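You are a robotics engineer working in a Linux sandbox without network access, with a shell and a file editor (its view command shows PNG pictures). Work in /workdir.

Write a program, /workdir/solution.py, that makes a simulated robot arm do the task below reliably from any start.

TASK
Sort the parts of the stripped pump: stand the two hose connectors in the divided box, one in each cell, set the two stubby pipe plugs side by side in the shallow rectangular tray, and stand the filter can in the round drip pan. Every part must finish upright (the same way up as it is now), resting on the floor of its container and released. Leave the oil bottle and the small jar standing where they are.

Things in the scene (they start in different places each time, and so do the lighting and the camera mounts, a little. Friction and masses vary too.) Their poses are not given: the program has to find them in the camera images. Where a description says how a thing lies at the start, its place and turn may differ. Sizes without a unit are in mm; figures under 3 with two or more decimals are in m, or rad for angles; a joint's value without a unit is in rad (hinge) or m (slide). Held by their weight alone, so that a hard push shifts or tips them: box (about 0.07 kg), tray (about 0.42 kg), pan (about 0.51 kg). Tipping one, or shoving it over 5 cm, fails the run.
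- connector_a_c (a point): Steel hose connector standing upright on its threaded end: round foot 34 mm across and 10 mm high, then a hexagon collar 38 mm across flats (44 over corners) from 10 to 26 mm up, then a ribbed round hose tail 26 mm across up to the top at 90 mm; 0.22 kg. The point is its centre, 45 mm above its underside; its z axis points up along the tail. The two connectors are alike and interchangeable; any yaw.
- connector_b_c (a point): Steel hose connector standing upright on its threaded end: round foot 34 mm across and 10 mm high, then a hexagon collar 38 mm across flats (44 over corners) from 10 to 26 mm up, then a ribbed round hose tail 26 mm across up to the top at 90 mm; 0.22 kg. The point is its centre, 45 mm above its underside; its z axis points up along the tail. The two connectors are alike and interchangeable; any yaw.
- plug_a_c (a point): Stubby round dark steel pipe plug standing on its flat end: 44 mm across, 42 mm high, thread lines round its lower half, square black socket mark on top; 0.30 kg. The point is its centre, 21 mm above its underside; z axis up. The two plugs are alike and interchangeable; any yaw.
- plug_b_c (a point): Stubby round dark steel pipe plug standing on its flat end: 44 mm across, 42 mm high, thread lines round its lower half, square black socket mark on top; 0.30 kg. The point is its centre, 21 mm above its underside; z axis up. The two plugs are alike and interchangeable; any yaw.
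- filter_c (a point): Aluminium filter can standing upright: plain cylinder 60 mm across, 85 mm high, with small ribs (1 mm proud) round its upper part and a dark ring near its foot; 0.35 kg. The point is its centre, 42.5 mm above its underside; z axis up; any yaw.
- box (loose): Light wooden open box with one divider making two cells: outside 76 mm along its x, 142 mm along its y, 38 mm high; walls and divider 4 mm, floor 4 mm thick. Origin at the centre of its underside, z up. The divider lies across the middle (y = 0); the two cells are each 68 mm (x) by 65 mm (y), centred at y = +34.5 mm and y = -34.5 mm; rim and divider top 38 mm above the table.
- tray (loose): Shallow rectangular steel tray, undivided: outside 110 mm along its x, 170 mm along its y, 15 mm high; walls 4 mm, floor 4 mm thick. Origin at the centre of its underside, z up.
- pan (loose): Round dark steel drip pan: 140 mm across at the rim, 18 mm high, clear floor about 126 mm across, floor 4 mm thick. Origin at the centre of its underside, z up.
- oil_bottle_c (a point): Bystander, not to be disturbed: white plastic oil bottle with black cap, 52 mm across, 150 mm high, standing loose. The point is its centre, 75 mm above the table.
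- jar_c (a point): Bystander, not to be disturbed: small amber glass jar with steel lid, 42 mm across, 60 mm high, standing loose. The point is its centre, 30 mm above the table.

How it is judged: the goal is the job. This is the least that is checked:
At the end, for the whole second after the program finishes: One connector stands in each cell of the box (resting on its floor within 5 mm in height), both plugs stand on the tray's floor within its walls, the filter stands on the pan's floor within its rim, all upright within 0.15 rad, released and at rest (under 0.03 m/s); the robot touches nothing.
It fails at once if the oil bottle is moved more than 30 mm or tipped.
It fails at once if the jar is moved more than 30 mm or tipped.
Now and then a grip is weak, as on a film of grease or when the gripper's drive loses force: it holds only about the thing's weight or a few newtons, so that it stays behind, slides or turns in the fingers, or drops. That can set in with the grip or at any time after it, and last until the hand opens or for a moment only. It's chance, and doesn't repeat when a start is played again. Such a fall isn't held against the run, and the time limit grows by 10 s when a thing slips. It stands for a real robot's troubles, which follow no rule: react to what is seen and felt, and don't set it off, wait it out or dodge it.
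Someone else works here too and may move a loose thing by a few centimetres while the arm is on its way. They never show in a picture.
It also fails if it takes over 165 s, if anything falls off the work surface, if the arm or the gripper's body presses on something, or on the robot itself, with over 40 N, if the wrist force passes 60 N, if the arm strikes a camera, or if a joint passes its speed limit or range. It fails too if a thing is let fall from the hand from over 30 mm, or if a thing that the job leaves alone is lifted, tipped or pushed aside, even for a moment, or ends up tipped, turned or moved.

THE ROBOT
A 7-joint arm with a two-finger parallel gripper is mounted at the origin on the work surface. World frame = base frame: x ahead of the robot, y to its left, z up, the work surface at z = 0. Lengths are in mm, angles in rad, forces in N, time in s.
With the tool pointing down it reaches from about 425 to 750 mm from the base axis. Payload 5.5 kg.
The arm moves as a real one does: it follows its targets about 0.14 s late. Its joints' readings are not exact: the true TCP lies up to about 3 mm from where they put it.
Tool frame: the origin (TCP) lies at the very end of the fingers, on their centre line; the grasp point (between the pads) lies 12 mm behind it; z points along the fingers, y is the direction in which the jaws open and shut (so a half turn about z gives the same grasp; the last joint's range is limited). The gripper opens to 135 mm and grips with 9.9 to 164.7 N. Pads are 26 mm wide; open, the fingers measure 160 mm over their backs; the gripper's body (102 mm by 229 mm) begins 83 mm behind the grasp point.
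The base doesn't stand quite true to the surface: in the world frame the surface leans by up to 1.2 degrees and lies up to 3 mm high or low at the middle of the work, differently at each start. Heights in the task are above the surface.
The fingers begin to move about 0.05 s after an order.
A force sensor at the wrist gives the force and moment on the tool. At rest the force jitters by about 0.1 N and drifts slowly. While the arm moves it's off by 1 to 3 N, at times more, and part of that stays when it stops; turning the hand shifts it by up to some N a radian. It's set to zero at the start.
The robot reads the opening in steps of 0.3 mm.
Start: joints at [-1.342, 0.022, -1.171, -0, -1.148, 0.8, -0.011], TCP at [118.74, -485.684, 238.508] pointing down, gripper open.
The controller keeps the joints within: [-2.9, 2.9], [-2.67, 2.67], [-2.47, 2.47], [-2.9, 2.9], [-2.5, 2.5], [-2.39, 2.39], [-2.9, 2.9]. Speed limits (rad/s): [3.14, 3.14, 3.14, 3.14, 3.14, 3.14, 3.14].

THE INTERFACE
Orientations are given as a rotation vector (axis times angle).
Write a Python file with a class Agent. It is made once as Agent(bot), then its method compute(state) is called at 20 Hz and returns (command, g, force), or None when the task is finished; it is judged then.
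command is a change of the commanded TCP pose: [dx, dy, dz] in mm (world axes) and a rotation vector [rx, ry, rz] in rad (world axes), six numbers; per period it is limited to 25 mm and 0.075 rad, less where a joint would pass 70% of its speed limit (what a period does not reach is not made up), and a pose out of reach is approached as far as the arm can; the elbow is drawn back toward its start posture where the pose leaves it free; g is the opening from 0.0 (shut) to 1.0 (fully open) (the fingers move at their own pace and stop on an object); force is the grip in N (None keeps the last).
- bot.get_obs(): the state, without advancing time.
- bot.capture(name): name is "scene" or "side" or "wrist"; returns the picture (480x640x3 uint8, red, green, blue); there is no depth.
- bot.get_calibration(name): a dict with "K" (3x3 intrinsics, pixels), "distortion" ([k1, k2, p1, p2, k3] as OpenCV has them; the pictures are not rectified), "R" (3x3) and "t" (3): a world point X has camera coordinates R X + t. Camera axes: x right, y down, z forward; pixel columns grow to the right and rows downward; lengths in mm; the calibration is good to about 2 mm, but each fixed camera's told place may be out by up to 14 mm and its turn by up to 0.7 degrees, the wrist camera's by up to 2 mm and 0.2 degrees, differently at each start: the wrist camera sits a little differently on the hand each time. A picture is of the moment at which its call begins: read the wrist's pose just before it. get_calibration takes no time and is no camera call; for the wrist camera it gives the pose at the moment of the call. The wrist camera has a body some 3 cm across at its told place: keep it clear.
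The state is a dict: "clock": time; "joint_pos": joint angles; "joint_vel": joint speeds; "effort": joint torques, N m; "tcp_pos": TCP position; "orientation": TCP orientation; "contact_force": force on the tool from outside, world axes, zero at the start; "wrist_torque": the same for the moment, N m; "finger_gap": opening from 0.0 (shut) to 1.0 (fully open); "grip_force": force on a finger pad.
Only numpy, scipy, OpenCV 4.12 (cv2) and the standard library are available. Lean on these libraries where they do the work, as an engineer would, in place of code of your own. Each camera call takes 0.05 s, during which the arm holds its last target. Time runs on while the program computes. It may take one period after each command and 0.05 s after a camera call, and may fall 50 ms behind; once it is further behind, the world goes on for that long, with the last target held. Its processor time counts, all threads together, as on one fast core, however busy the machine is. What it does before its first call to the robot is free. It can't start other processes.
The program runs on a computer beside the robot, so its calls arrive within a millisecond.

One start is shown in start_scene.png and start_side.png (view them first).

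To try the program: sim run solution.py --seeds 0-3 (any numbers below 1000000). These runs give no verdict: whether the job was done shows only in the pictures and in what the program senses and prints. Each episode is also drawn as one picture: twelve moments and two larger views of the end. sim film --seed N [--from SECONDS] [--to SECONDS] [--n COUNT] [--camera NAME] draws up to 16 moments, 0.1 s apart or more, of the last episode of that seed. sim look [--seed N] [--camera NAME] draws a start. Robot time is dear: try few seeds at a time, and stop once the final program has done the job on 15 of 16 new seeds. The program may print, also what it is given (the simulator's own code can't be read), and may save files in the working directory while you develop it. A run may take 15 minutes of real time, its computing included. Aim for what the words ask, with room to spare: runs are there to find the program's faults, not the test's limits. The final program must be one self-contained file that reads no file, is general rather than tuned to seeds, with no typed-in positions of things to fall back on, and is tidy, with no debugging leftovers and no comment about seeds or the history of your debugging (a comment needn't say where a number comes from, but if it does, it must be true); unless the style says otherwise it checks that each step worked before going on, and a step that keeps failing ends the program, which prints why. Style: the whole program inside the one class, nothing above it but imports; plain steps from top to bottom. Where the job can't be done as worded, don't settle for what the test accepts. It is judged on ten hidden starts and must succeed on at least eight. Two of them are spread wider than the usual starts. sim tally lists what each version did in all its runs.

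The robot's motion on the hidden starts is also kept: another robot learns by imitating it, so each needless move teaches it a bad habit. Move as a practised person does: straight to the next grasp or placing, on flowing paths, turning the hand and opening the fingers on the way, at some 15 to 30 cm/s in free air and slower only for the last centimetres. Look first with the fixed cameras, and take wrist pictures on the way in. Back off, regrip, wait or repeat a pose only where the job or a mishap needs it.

View /workdir/start_scene.png

View /workdir/start_side.png

```bash
cd /workdir; ls -la; sim --help; sim run --help; sim look --help; sim film --help; nproc; python3 -V; python3 -c "import scipy,cv2,numpy;print(scipy.__version__,cv2.__version__,numpy.__version__)"
```

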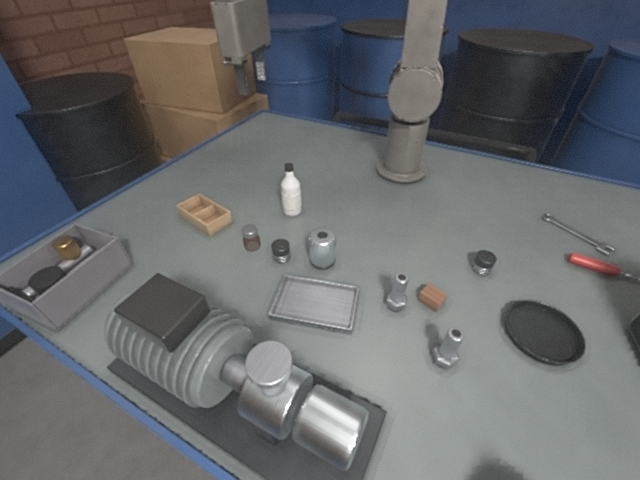

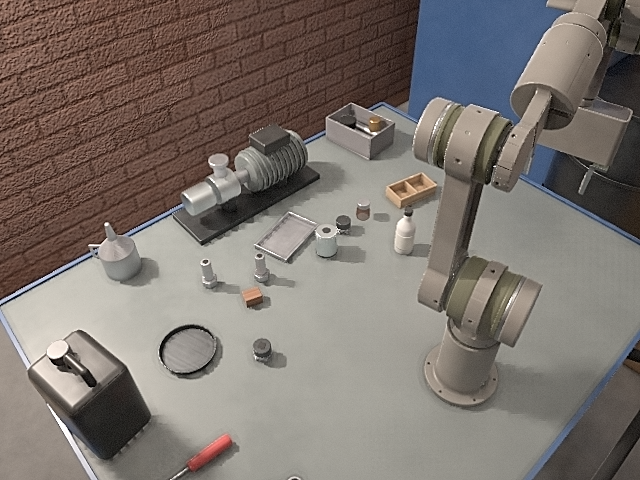

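```text
total 920
drwxr-xr-x  3 agent agent   4096 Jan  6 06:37 .
drwxr-xr-x 23 root  root    4096 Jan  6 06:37 ..
drwxr-xr-x  2 agent agent   4096 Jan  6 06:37 pics
-rw-r--r--  1 agent agent 406535 Jan  1  1970 start_scene.png
-rw-r--r--  1 agent agent 519310 Jan  1  1970 start_side.png
usage: sim [-h] {run,look,film,tally} ...

positional arguments:
  {run,look,film,tally}

options:
  -h, --help            show this help message and exit
usage: sim run [-h] [--seeds SEEDS] [--film] program

positional arguments:
  program

options:
  -h, --help     show this help message and exit
  --seeds SEEDS
  --film
usage: sim look [-h] [--seed SEED] [--camera CAMERA]

options:
  -h, --help       show this help message and exit
  --seed SEED
  --camera CAMERA
usage: sim film [-h] [--seed SEED] [--from START] [--to STOP] [--n N]
                [--camera CAMERA]

options:
  -h, --help       show this help message and exit
  --seed SEED
  --from START
  --to STOP
  --n N
  --camera CAMERA
4
Python 3.13.15
1.16.1 4.12.0 2.3.5
```

```bash
cd /workdir; for s in 0 1 2 3 4 5; do sim look --seed $s; done; sim look --seed 0 --camera wrist; ls pics; sim tally
```

```text
picture: /workdir/pics/look_1.png
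picture: /workdir/pics/look_2.png
picture: /workdir/pics/look_3.png
picture: /workdir/pics/look_4.png
picture: /workdir/pics/look_5.png
picture: /workdir/pics/look_6.png
picture: /workdir/pics/look_7.png
look_1.png
look_2.png
look_3.png
look_4.png
look_5.png
look_6.png
look_7.png
no runs yet
```

```bash
cd /workdir; python3 -c "
import cv2,numpy as np
I=[cv2.imread(f'pics/look_{i}.png') for i in range(1,8)]
print([i.shape for i in I])
cv2.imwrite('m.png',np.vstack([np.hstack(I[0:2]),np.hstack(I[2:4]),np.hstack(I[4:6])]))"
```

View /workdir/m.png

View /workdir/pics/look_7.png

```text
[(480, 640, 3), (480, 640, 3), (480, 640, 3), (480, 640, 3), (480, 640, 3), (480, 640, 3), (480, 640, 3)]
```

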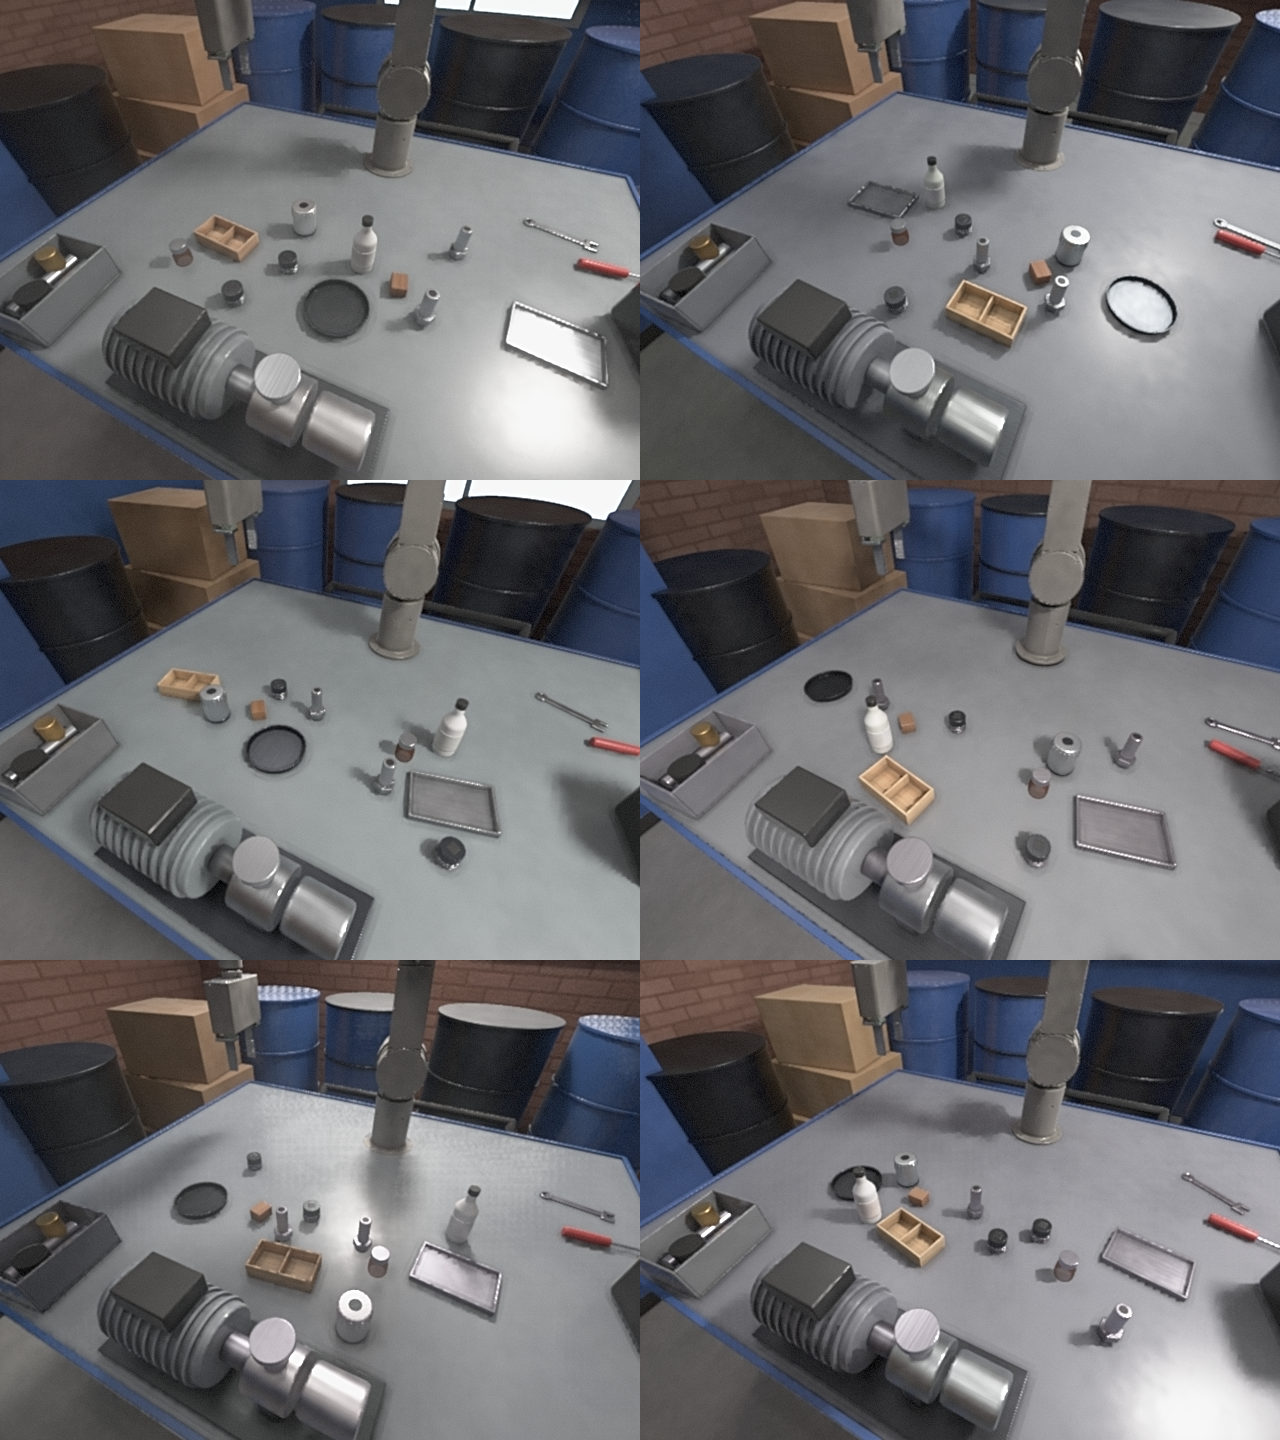

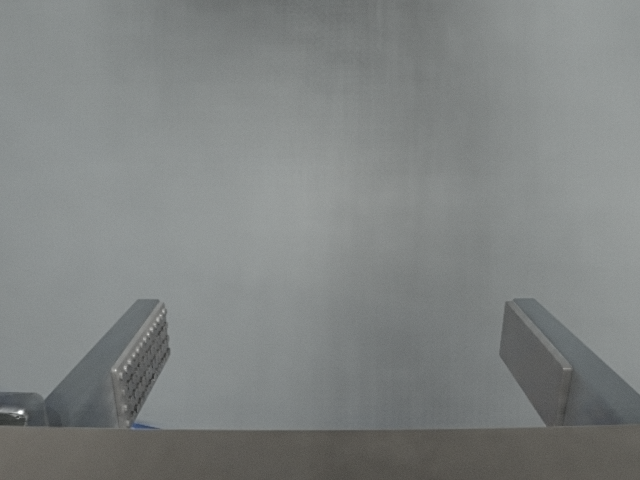

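```bash
cd /workdir; mkdir -p data dev; cat > dev/probe.py <<'E'
import numpy as np, pickle, time, os
from scipy.spatial.transform import Rotation as Ro
class Agent:
    def __init__(s,bot):
        s.bot=bot; s.log=[]; s.pics=[]; s.g=s.run()
    def snap(s,n):
        o=s.bot.get_obs(); c=s.bot.get_calibration(n); im=s.bot.capture(n)
        s.pics.append(dict(name=n,obs=o,cal=c,img=np.array(im)))
    def compute(s,st):
        s.st=st; s.log.append(st)
        return next(s.g,None)
    def run(s):
        for n in ('scene','side','wrist'): s.snap(n)
        print(s.st); 
        for p in s.pics: print(p['name'],p['cal'])
        p=np.array(s.st['tcp_pos'],float); a=np.arctan2(p[1],p[0]); r=np.hypot(*p[:2])
        k=0
        while a<0.75:
            a+=0.025; q=np.array([r*np.cos(a),r*np.sin(a),p[2]])
            yield list(q-p)+[0,0,0.025],1.0,None
            p=q;k+=1
            if k%12==0:
                for _ in range(5): yield [0]*6,1.0,None
                s.snap('wrist')
        s.snap('scene');s.snap('side')
        pickle.dump(dict(pics=s.pics,log=s.log),open(f'/workdir/data/p{len(os.listdir("/workdir/data")):03d}.pk','wb'))
E
time sim run dev/probe.py --seeds 0; ls data
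```

```text
seed 0: ran (7.85 s)
  peaks (forces smoothed over 0.04 s; joint_speed as a share of its limit): {'wrist_N': 2.62, 'joint_speed': 0.16}
  printed:
    {'clock': 0.0, 'joint_pos': array([-1.34240158e+00,  2.29750199e-02, -1.17156134e+00,  7.72883169e-05,
           -1.14815474e+00,  8.00195676e-01, -1.13929838e-02]), 'joint_vel': array([-0.00305114, -0.0012652 , -0.00256809, -0.00030332,  0.00113994,
            0.00465496,  0.00038704]), 'effort': array([-1.59585488e-01, -4.00590632e+01,  4.71405937e+01, -1.75049678e+00,
            4.17054822e+00, -6.84708713e-02,  2.00015970e-02]), 'tcp_pos': array([ 118.69943194, -485.33821274,  237.96836435]), 'orientation': array([-1.93916450e+00, -2.47046331e+00, -1.36087112e-03]), 'contact_force': array([0., 0., 0.]), 'wrist_torque': array([-0.0037477 , -0.00242415, -0.00563714]), 'grip_force': 0.0, 'finger_gap': 0.9998150340337378}
    scene {'K': array([[318.49075719,   0.        , 320.51023078],
           [  0.        , 318.49075719, 236.65639682],
           [  0.        ,   0.        ,   1.        ]]), 'distortion': array([-0.02015819,  0.        ,  0.        ,  0.        ,  0.        ]), 'R': array([[-0.40200968,  0.91532928,  0.02367529],
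           [ 0.63132483,  0.29581824, -0.7168825 ],
           [-0.66318713, -0.2732469 , -0.6967919 ]]), 't': array([ 228.93043064, -237.86638591, 1099.97158881])}
    side {'K': array([[528.88352838,   0.        , 324.27731628],
           [  0.        , 528.88352838, 238.59246328],
           [  0.        ,   0.        ,   1.        ]]), 'distortion': array([-0.09233567,  0.        ,  0.        ,  0.        ,  0.        ]), 'R': array([[-0.685431  , -0.72805617, -0.01088881],
           [-0.51143769,  0.49203146, -0.70451155],
           [ 0.51828162, -0.47732511, -0.70960898]]), 't': array([ 310.73497289,  308.52242468, 1227.75847679])}
    wrist {'K': array([[525.81135965,   0.        , 318.67125638],
           [  0.        , 525.81135965, 246.12452956],
           [  0.        ,   0.        ,   1.        ]]), 'distortion': array([-0.06919169,  0.        ,  0.        ,  0.        ,  0.        ]), 'R': array([[ 9.71368365e-01,  2.37577618e-01, -6.12548850e-04],
           [ 2.27399257e-01, -9.28999954e-01,  2.91973737e-01],
           [ 6.87973669e-02, -2.83753344e-01, -9.56426140e-01]]), 't': array([   6.32963883, -517.4499527 ,  295.04619095])}
seed 0 drawn, picture: /workdir/pics/film_1_0.png
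1 run
p000.pk

real	0m7.122s
user	0m0.027s
sys	0m0.008s
```

```bash
cd /workdir; python3 -c "
import pickle,cv2,numpy as np
from scipy.spatial.transform import Rotation as Ro
np.set_printoptions(precision=3,suppress=True)
d=pickle.load(open('data/p000.pk','rb'))
I=[p['img'][...,::-1] for p in d['pics']]
print(len(I))
for p in d['pics']:
  c=p['cal'];o=p['obs'];C=-c['R'].T@c['t'];Rt=Ro.from_rotvec(o['orientation']).as_matrix()
  print(p['name'],o['clock'],C,o['tcp_pos'],Rt.T@(C-o['tcp_pos']),o['joint_pos'])
print(Rt, (d['pics'][-3]['cal']['R']@Rt))
for s in d['log'][::4]: print(s['clock'],s['tcp_pos'],s['contact_force'])
I=I[3:]+[I[1]]
while len(I)%3: I.append(I[0]*0)
cv2.imwrite('m.png',np.vstack([np.hstack(I[i:i+3]) for i in range(0,len(I),3)]))"
```

View /workdir/m.png

View /workdir/pics/film_1_0.png

```text
12
scene 0.0 [971.69  161.382 590.509] [ 118.699 -485.338  237.968] [ 426.062  982.222 -351.905] [-1.342  0.023 -1.172  0.    -1.148  0.8   -0.011]
side 0.05 [-265.547  660.47  1091.97 ] [ 118.7   -485.329  237.964] [1205.4   -101.01  -852.428] [-1.342  0.023 -1.172  0.    -1.148  0.8   -0.011]
wrist 0.1 [  91.221 -398.494  433.276] [ 118.7   -485.331  237.964] [  91.134   -6.049 -195.193] [-1.342  0.023 -1.172  0.    -1.148  0.8   -0.011]
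wrist 1.0 [ 203.387 -354.617  433.275] [ 254.979 -429.68   237.969] [  91.135   -6.046 -195.189] [-1.047  0.023 -1.172  0.    -1.148  0.8   -0.011]
wrist 1.9 [ 299.456 -278.291  433.275] [ 370.996 -334.663  237.958] [  91.136   -6.045 -195.197] [-0.745  0.023 -1.172  0.    -1.148  0.8   -0.011]
wrist 2.8 [ 368.323 -177.365  433.274] [ 453.328 -210.078  237.966] [  91.134   -6.045 -195.19 ] [-0.445  0.023 -1.172  0.    -1.148  0.8   -0.011]
wrist 3.7 [404.285 -60.624 433.273] [495.157 -66.758 237.961] [  91.133   -6.048 -195.193] [-0.145  0.023 -1.172  0.    -1.148  0.8   -0.011]
wrist 4.6 [404.007  61.452 433.684] [492.811  82.552 238.465] [  91.135   -6.05  -195.192] [ 0.154  0.022 -1.172  0.    -1.148  0.8   -0.012]
wrist 5.5 [367.679 178.056 434.032] [446.432 224.534 238.888] [  91.135   -6.049 -195.195] [ 0.455  0.021 -1.172  0.    -1.148  0.8   -0.012]
wrist 6.4 [298.611 278.79  434.032] [360.104 346.471 238.891] [  91.135   -6.05  -195.192] [ 0.755  0.021 -1.172  0.    -1.148  0.8   -0.012]
scene 6.45 [971.69  161.382 590.509] [359.71  346.884 238.892] [-311.512 -558.556 -351.483] [ 0.756  0.021 -1.172  0.    -1.148  0.8   -0.012]
side 6.5 [-265.547  660.47  1091.97 ] [359.562 347.033 238.892] [ 231.12   659.88  -853.163] [ 0.756  0.021 -1.172  0.    -1.148  0.8   -0.012]
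[[-0.719 -0.695  0.   ]
 [-0.695  0.719  0.   ]
 [-0.001  0.    -1.   ]] [[-0.002  1.     0.001]
 [-0.956 -0.001 -0.293]
 [-0.293 -0.001  0.956]]
0.0 [ 118.699 -485.338  237.968] [0. 0. 0.]
0.35 [ 136.298 -480.688  237.962] [-1.267  1.783  1.144]
0.55 [ 181.324 -465.575  237.962] [-1.114  0.481 -1.572]
0.75 [ 226.842 -445.174  237.959] [-3.395 -1.102  0.938]
0.95 [ 253.703 -430.432  237.961] [-1.395 -0.079 -0.334]
1.2 [ 264.61  -423.817  237.962] [-2.693  0.005 -0.611]
1.4 [ 301.73  -398.256  237.968] [-2.642  1.416 -0.628]
1.6 [ 339.882 -366.23   237.96 ] [-3.1    0.839  0.26 ]
1.8 [ 368.152 -337.794  237.966] [-2.874  1.24  -0.281]
2.05 [ 373.558 -331.806  237.963] [-4.806 -2.596 -0.076]
2.25 [ 398.704 -301.124  237.962] [-3.822 -1.007  0.88 ]
2.45 [ 426.57  -260.147  237.956] [-4.904 -0.074 -0.543]
2.65 [ 449.107 -218.959  237.965] [-3.576  1.115 -0.021]
2.9 [ 453.707 -209.254  237.962] [-5.906 -3.548  0.052]
3.1 [ 465.696 -181.032  237.963] [-4.719 -0.936  0.54 ]
3.3 [ 481.18  -134.571  237.96 ] [-5.661 -2.882 -0.467]
3.5 [492.193 -85.982 237.965] [-4.987  0.034 -1.135]
3.7 [495.157 -66.758 237.961] [-6.613 -2.376 -0.059]
3.95 [497.474 -46.476 237.957] [-6.606 -3.502 -0.589]
4.15 [499.642   1.154 237.955] [-6.463 -4.729 -0.57 ]
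4.35 [497.035  51.003 237.958] [-6.715 -5.152 -1.072]
4.55 [493.039  81.227 238.209] [-6.428 -2.795 -0.145]
4.8 [490.947  93.132 238.706] [-7.239 -6.97  -0.716]
5.0 [480.598 136.893 238.759] [-6.228 -6.17   0.008]
5.2 [464.574 184.088 238.808] [-7.096 -7.261 -1.322]
5.4 [448.307 220.764 238.886] [-8.892 -4.108 -1.142]
5.65 [444.711 227.919 238.89 ] [-6.766 -9.024  0.472]
5.85 [425.233 262.488 238.889] [-6.872 -7.633 -0.425]
6.05 [397.117 303.353 238.89 ] [-7.038 -7.415  0.258]
6.25 [366.858 339.313 238.888] [-9.922 -6.362  0.249]
```

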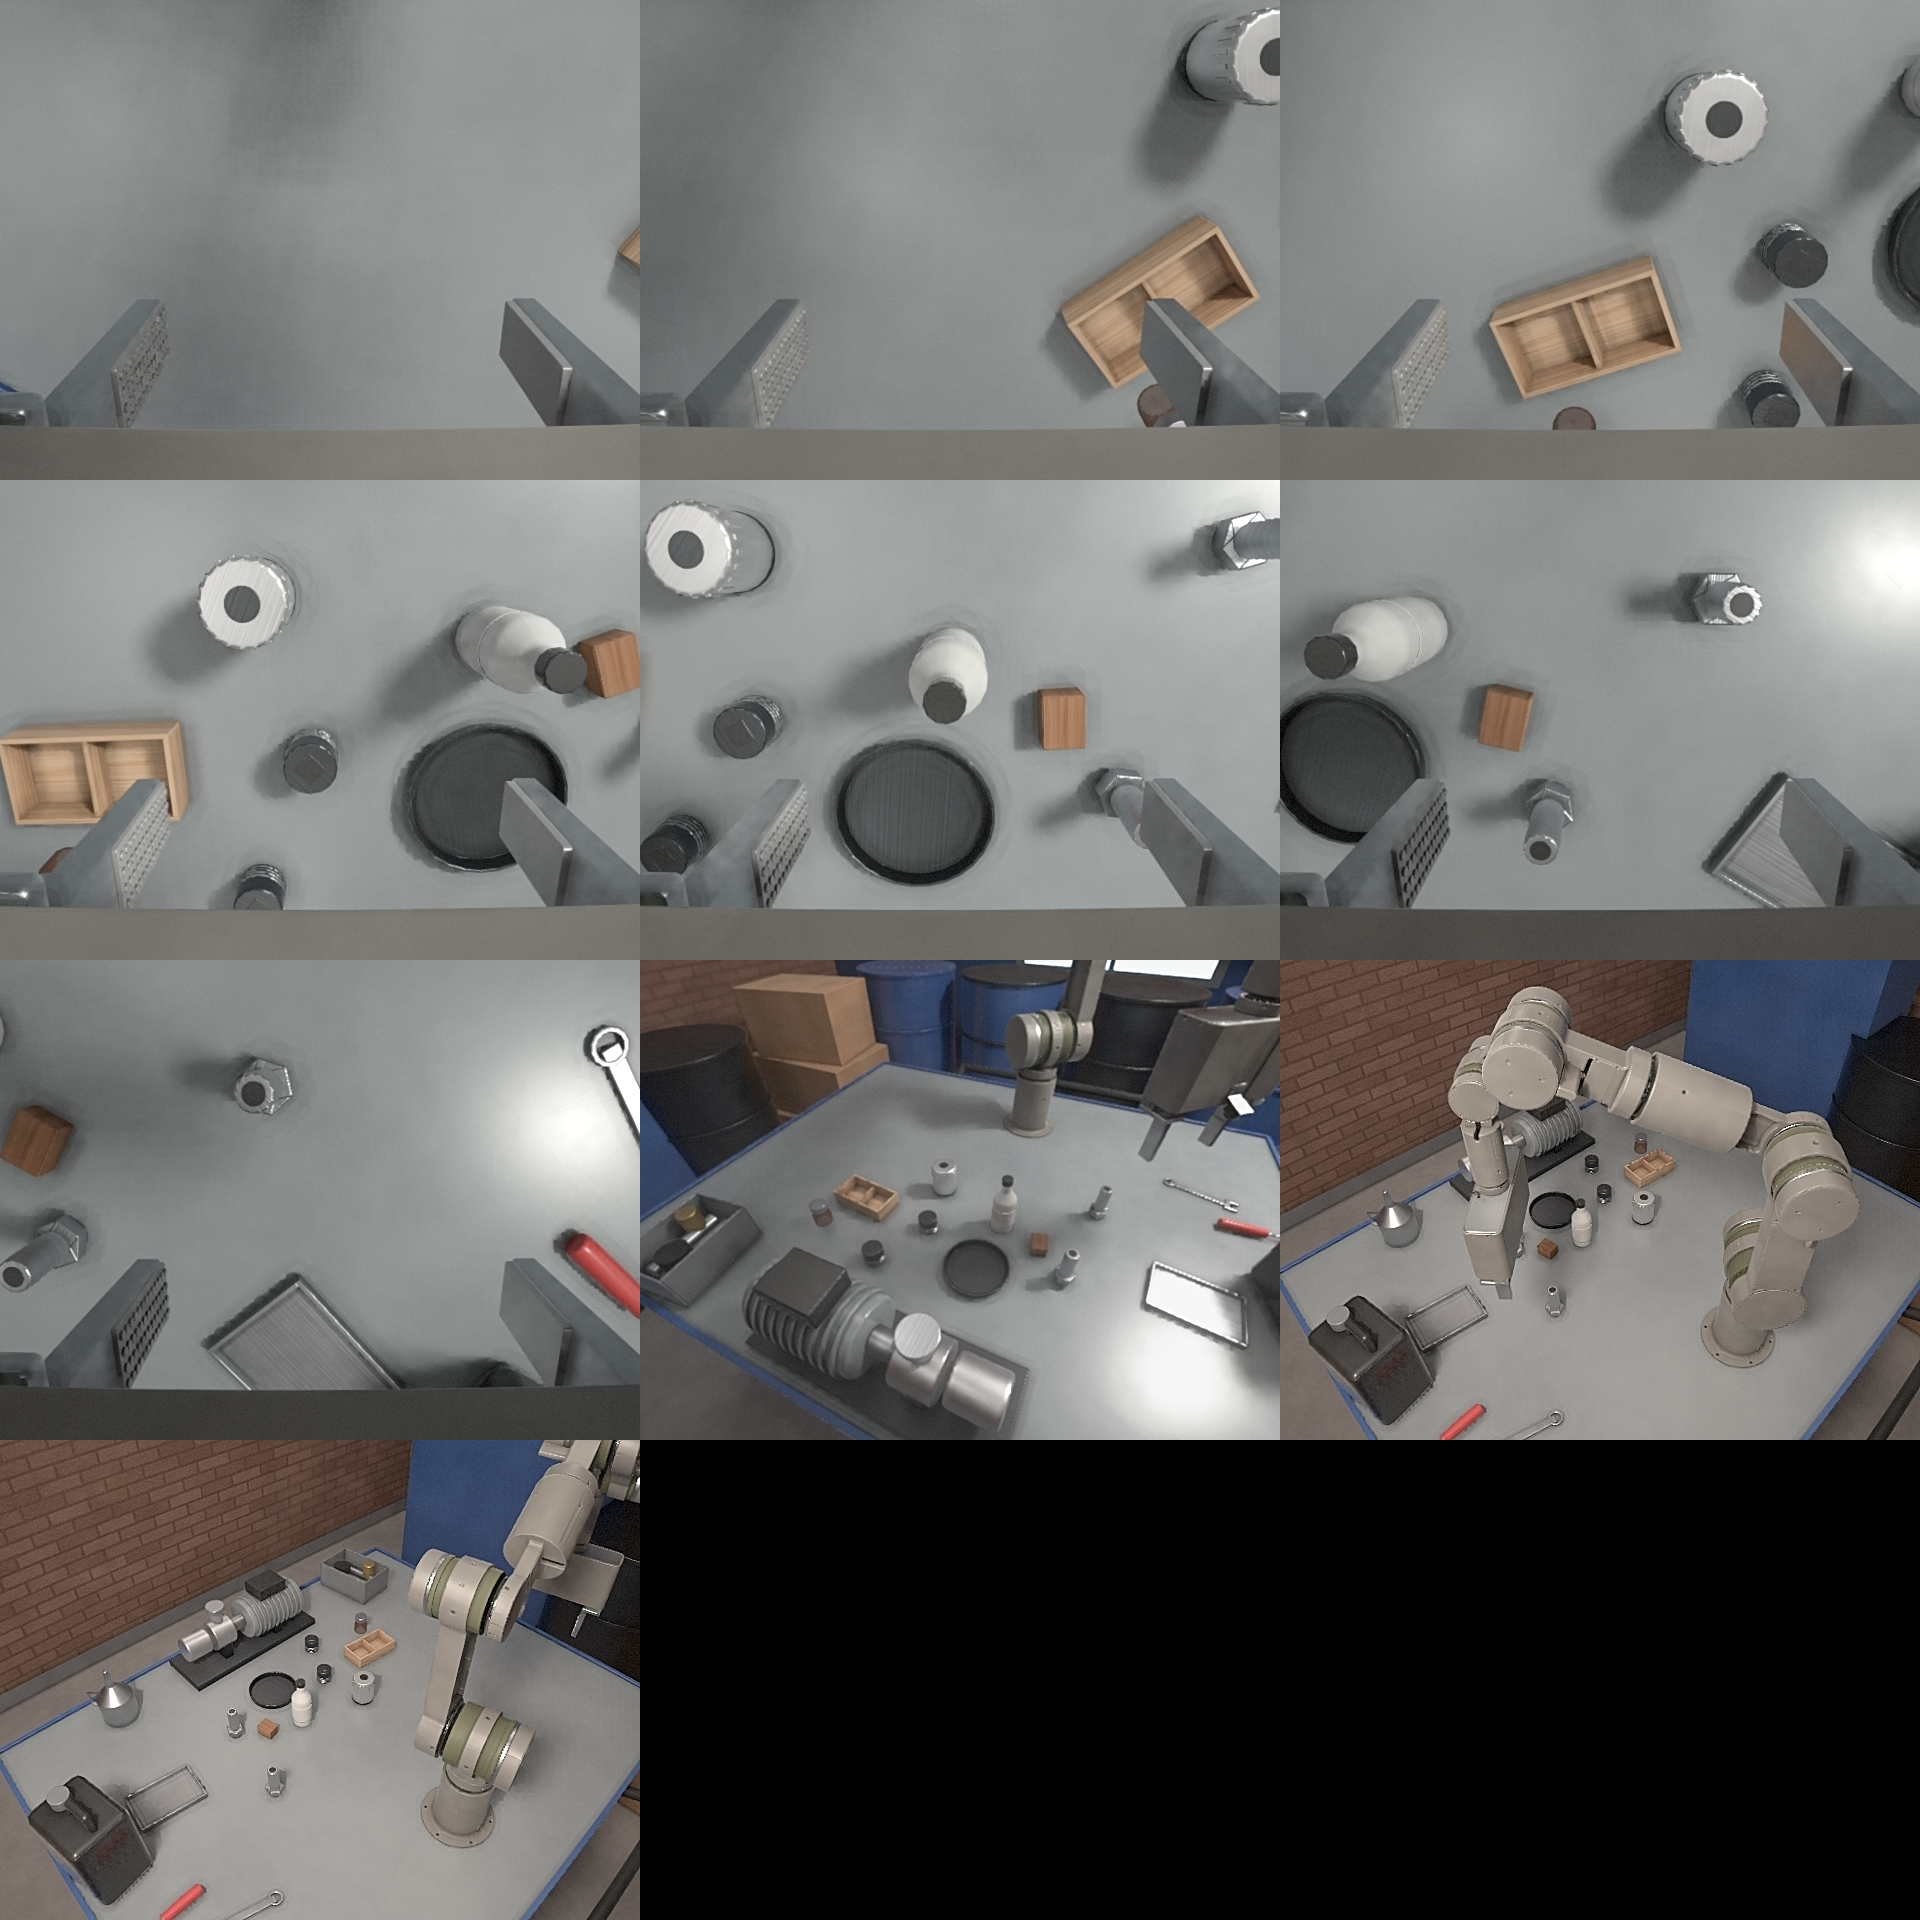

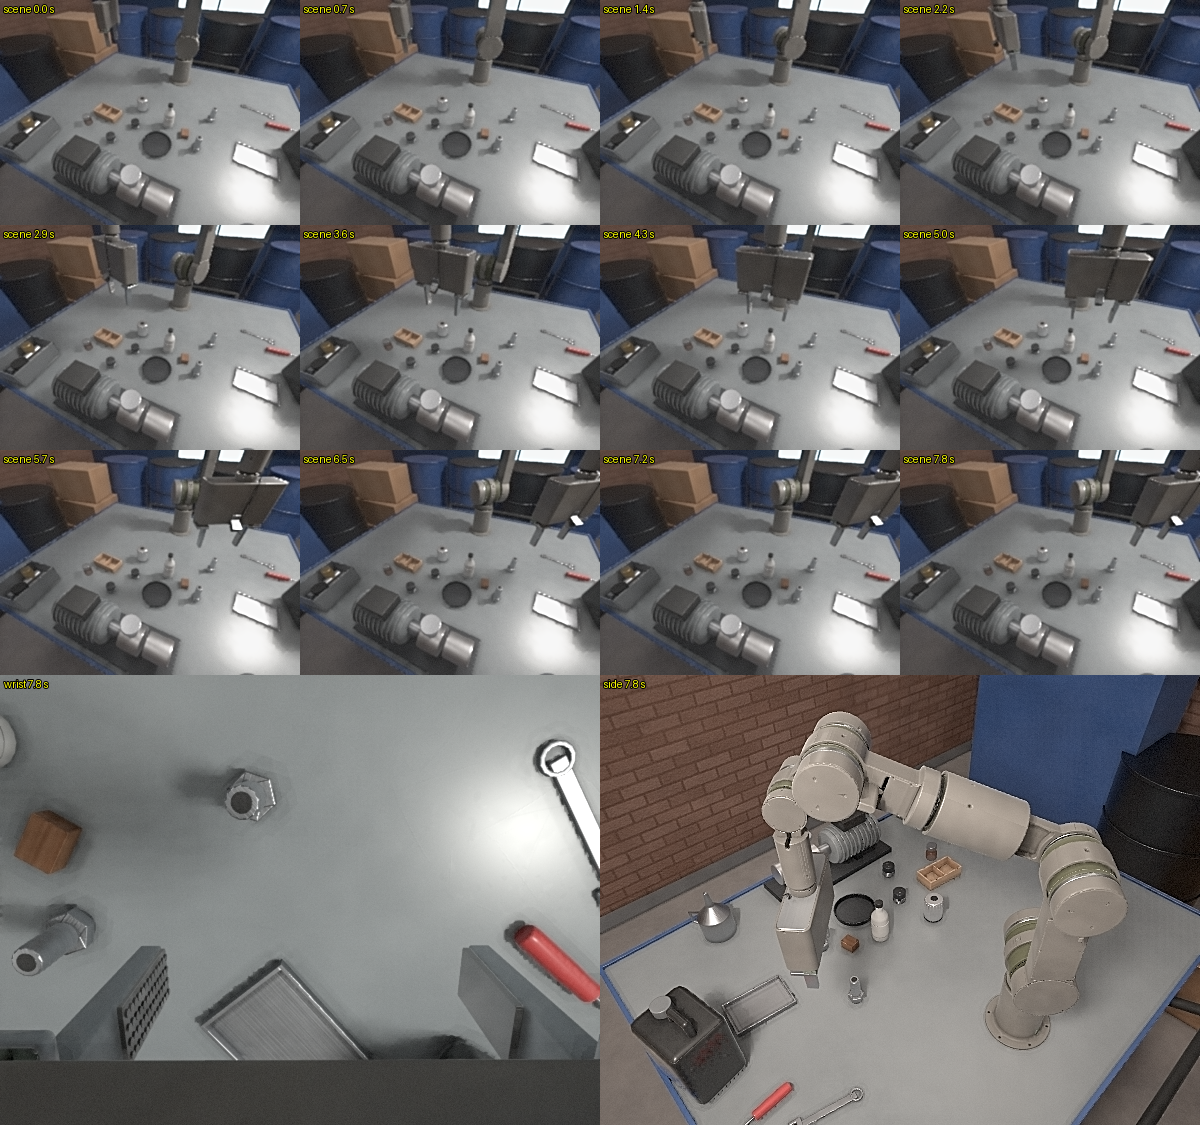

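```bash
cd /workdir; cat > dev/start.py <<'E'
import numpy as np, pickle, os, time
class Agent:
    def __init__(s,bot): s.bot=bot
    def compute(s,st):
        P=[]
        for n in ('scene','side','wrist'):
            o=s.bot.get_obs(); c=s.bot.get_calibration(n); im=s.bot.capture(n)
            P.append(dict(name=n,obs=o,cal=c,img=np.array(im)))
        f=f'/workdir/data/s{time.time_ns()%10**13}.pk'; print(f)
        pickle.dump(dict(pics=P),open(f,'wb'))
E
sim run dev/start.py --seeds 0-39 > start.log; head -12 start.log; sed -i 's/p{len(os.listdir("\/workdir\/data")):03d}/p{time.time_ns()%10**13}/; /print(/d' dev/probe.py; sim run dev/probe.py --seeds 1-4; ls data
```

```text
seed 0: ran (1.45 s)
  peaks (forces smoothed over 0.04 s; joint_speed as a share of its limit): {'wrist_N': 0.04, 'joint_speed': 0.0}
  printed:
    /workdir/data/s7582142595973.pk
seed 1: ran (1.45 s)
  peaks (forces smoothed over 0.04 s; joint_speed as a share of its limit): {'wrist_N': 0.03, 'joint_speed': 0.0}
  printed:
    /workdir/data/s7583028478510.pk
seed 2: ran (1.45 s)
  peaks (forces smoothed over 0.04 s; joint_speed as a share of its limit): {'wrist_N': 0.07, 'joint_speed': 0.0}
  printed:
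    /workdir/data/s7583045591979.pk
seed 1: ran (7.85 s)
  peaks (forces smoothed over 0.04 s; joint_speed as a share of its limit): {'wrist_N': 2.61, 'joint_speed': 0.16}
seed 2: ran (7.85 s)
  peaks (forces smoothed over 0.04 s; joint_speed as a share of its limit): {'wrist_N': 2.62, 'joint_speed': 0.16}
seed 3: ran (7.85 s)
  peaks (forces smoothed over 0.04 s; joint_speed as a share of its limit): {'wrist_N': 2.61, 'joint_speed': 0.16}; upsets: ['connector_a was moved 25 mm at 1.5 s']
seed 4: ran (7.85 s)
  peaks (forces smoothed over 0.04 s; joint_speed as a share of its limit): {'wrist_N': 2.61, 'joint_speed': 0.16}
seed 1 drawn, picture: /workdir/pics/film_45_1.png
seed 2 drawn, picture: /workdir/pics/film_45_2.png
seed 3 drawn, picture: /workdir/pics/film_45_3.png
seed 4 drawn, picture: /workdir/pics/film_45_4.png
4 run
p000.pk
p7619950061649.pk
p7619977255527.pk
p7620055848283.pk
p7620187898845.pk
s7582142595973.pk
s7583028478510.pk
s7583045591979.pk
s7583083244327.pk
s7584500942182.pk
s7585447908636.pk
s7586267094407.pk
s7586446069196.pk
s7587794628906.pk
s7588391811500.pk
s7589624492557.pk
s7589785158467.pk
s7591089445369.pk
s7591513667344.pk
s7592705746033.pk
s7592801304217.pk
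s7594224769032.pk
s7594610013299.pk
s7595798533579.pk
s7595980101748.pk
s7597344970496.pk
s7597898259693.pk
s7599194277896.pk
s7599347891737.pk
s7600402791164.pk
s7601043835286.pk
s7602519219318.pk
s7602629178542.pk
s7603775309273.pk
s7604397775396.pk
s7605927563525.pk
s7605957212063.pk
s7607218721988.pk
s7607791247674.pk
s7609140985903.pk
s7609382547159.pk
s7610319414273.pk
s7611046547390.pk
s7612048248600.pk
s7612170442663.pk
```

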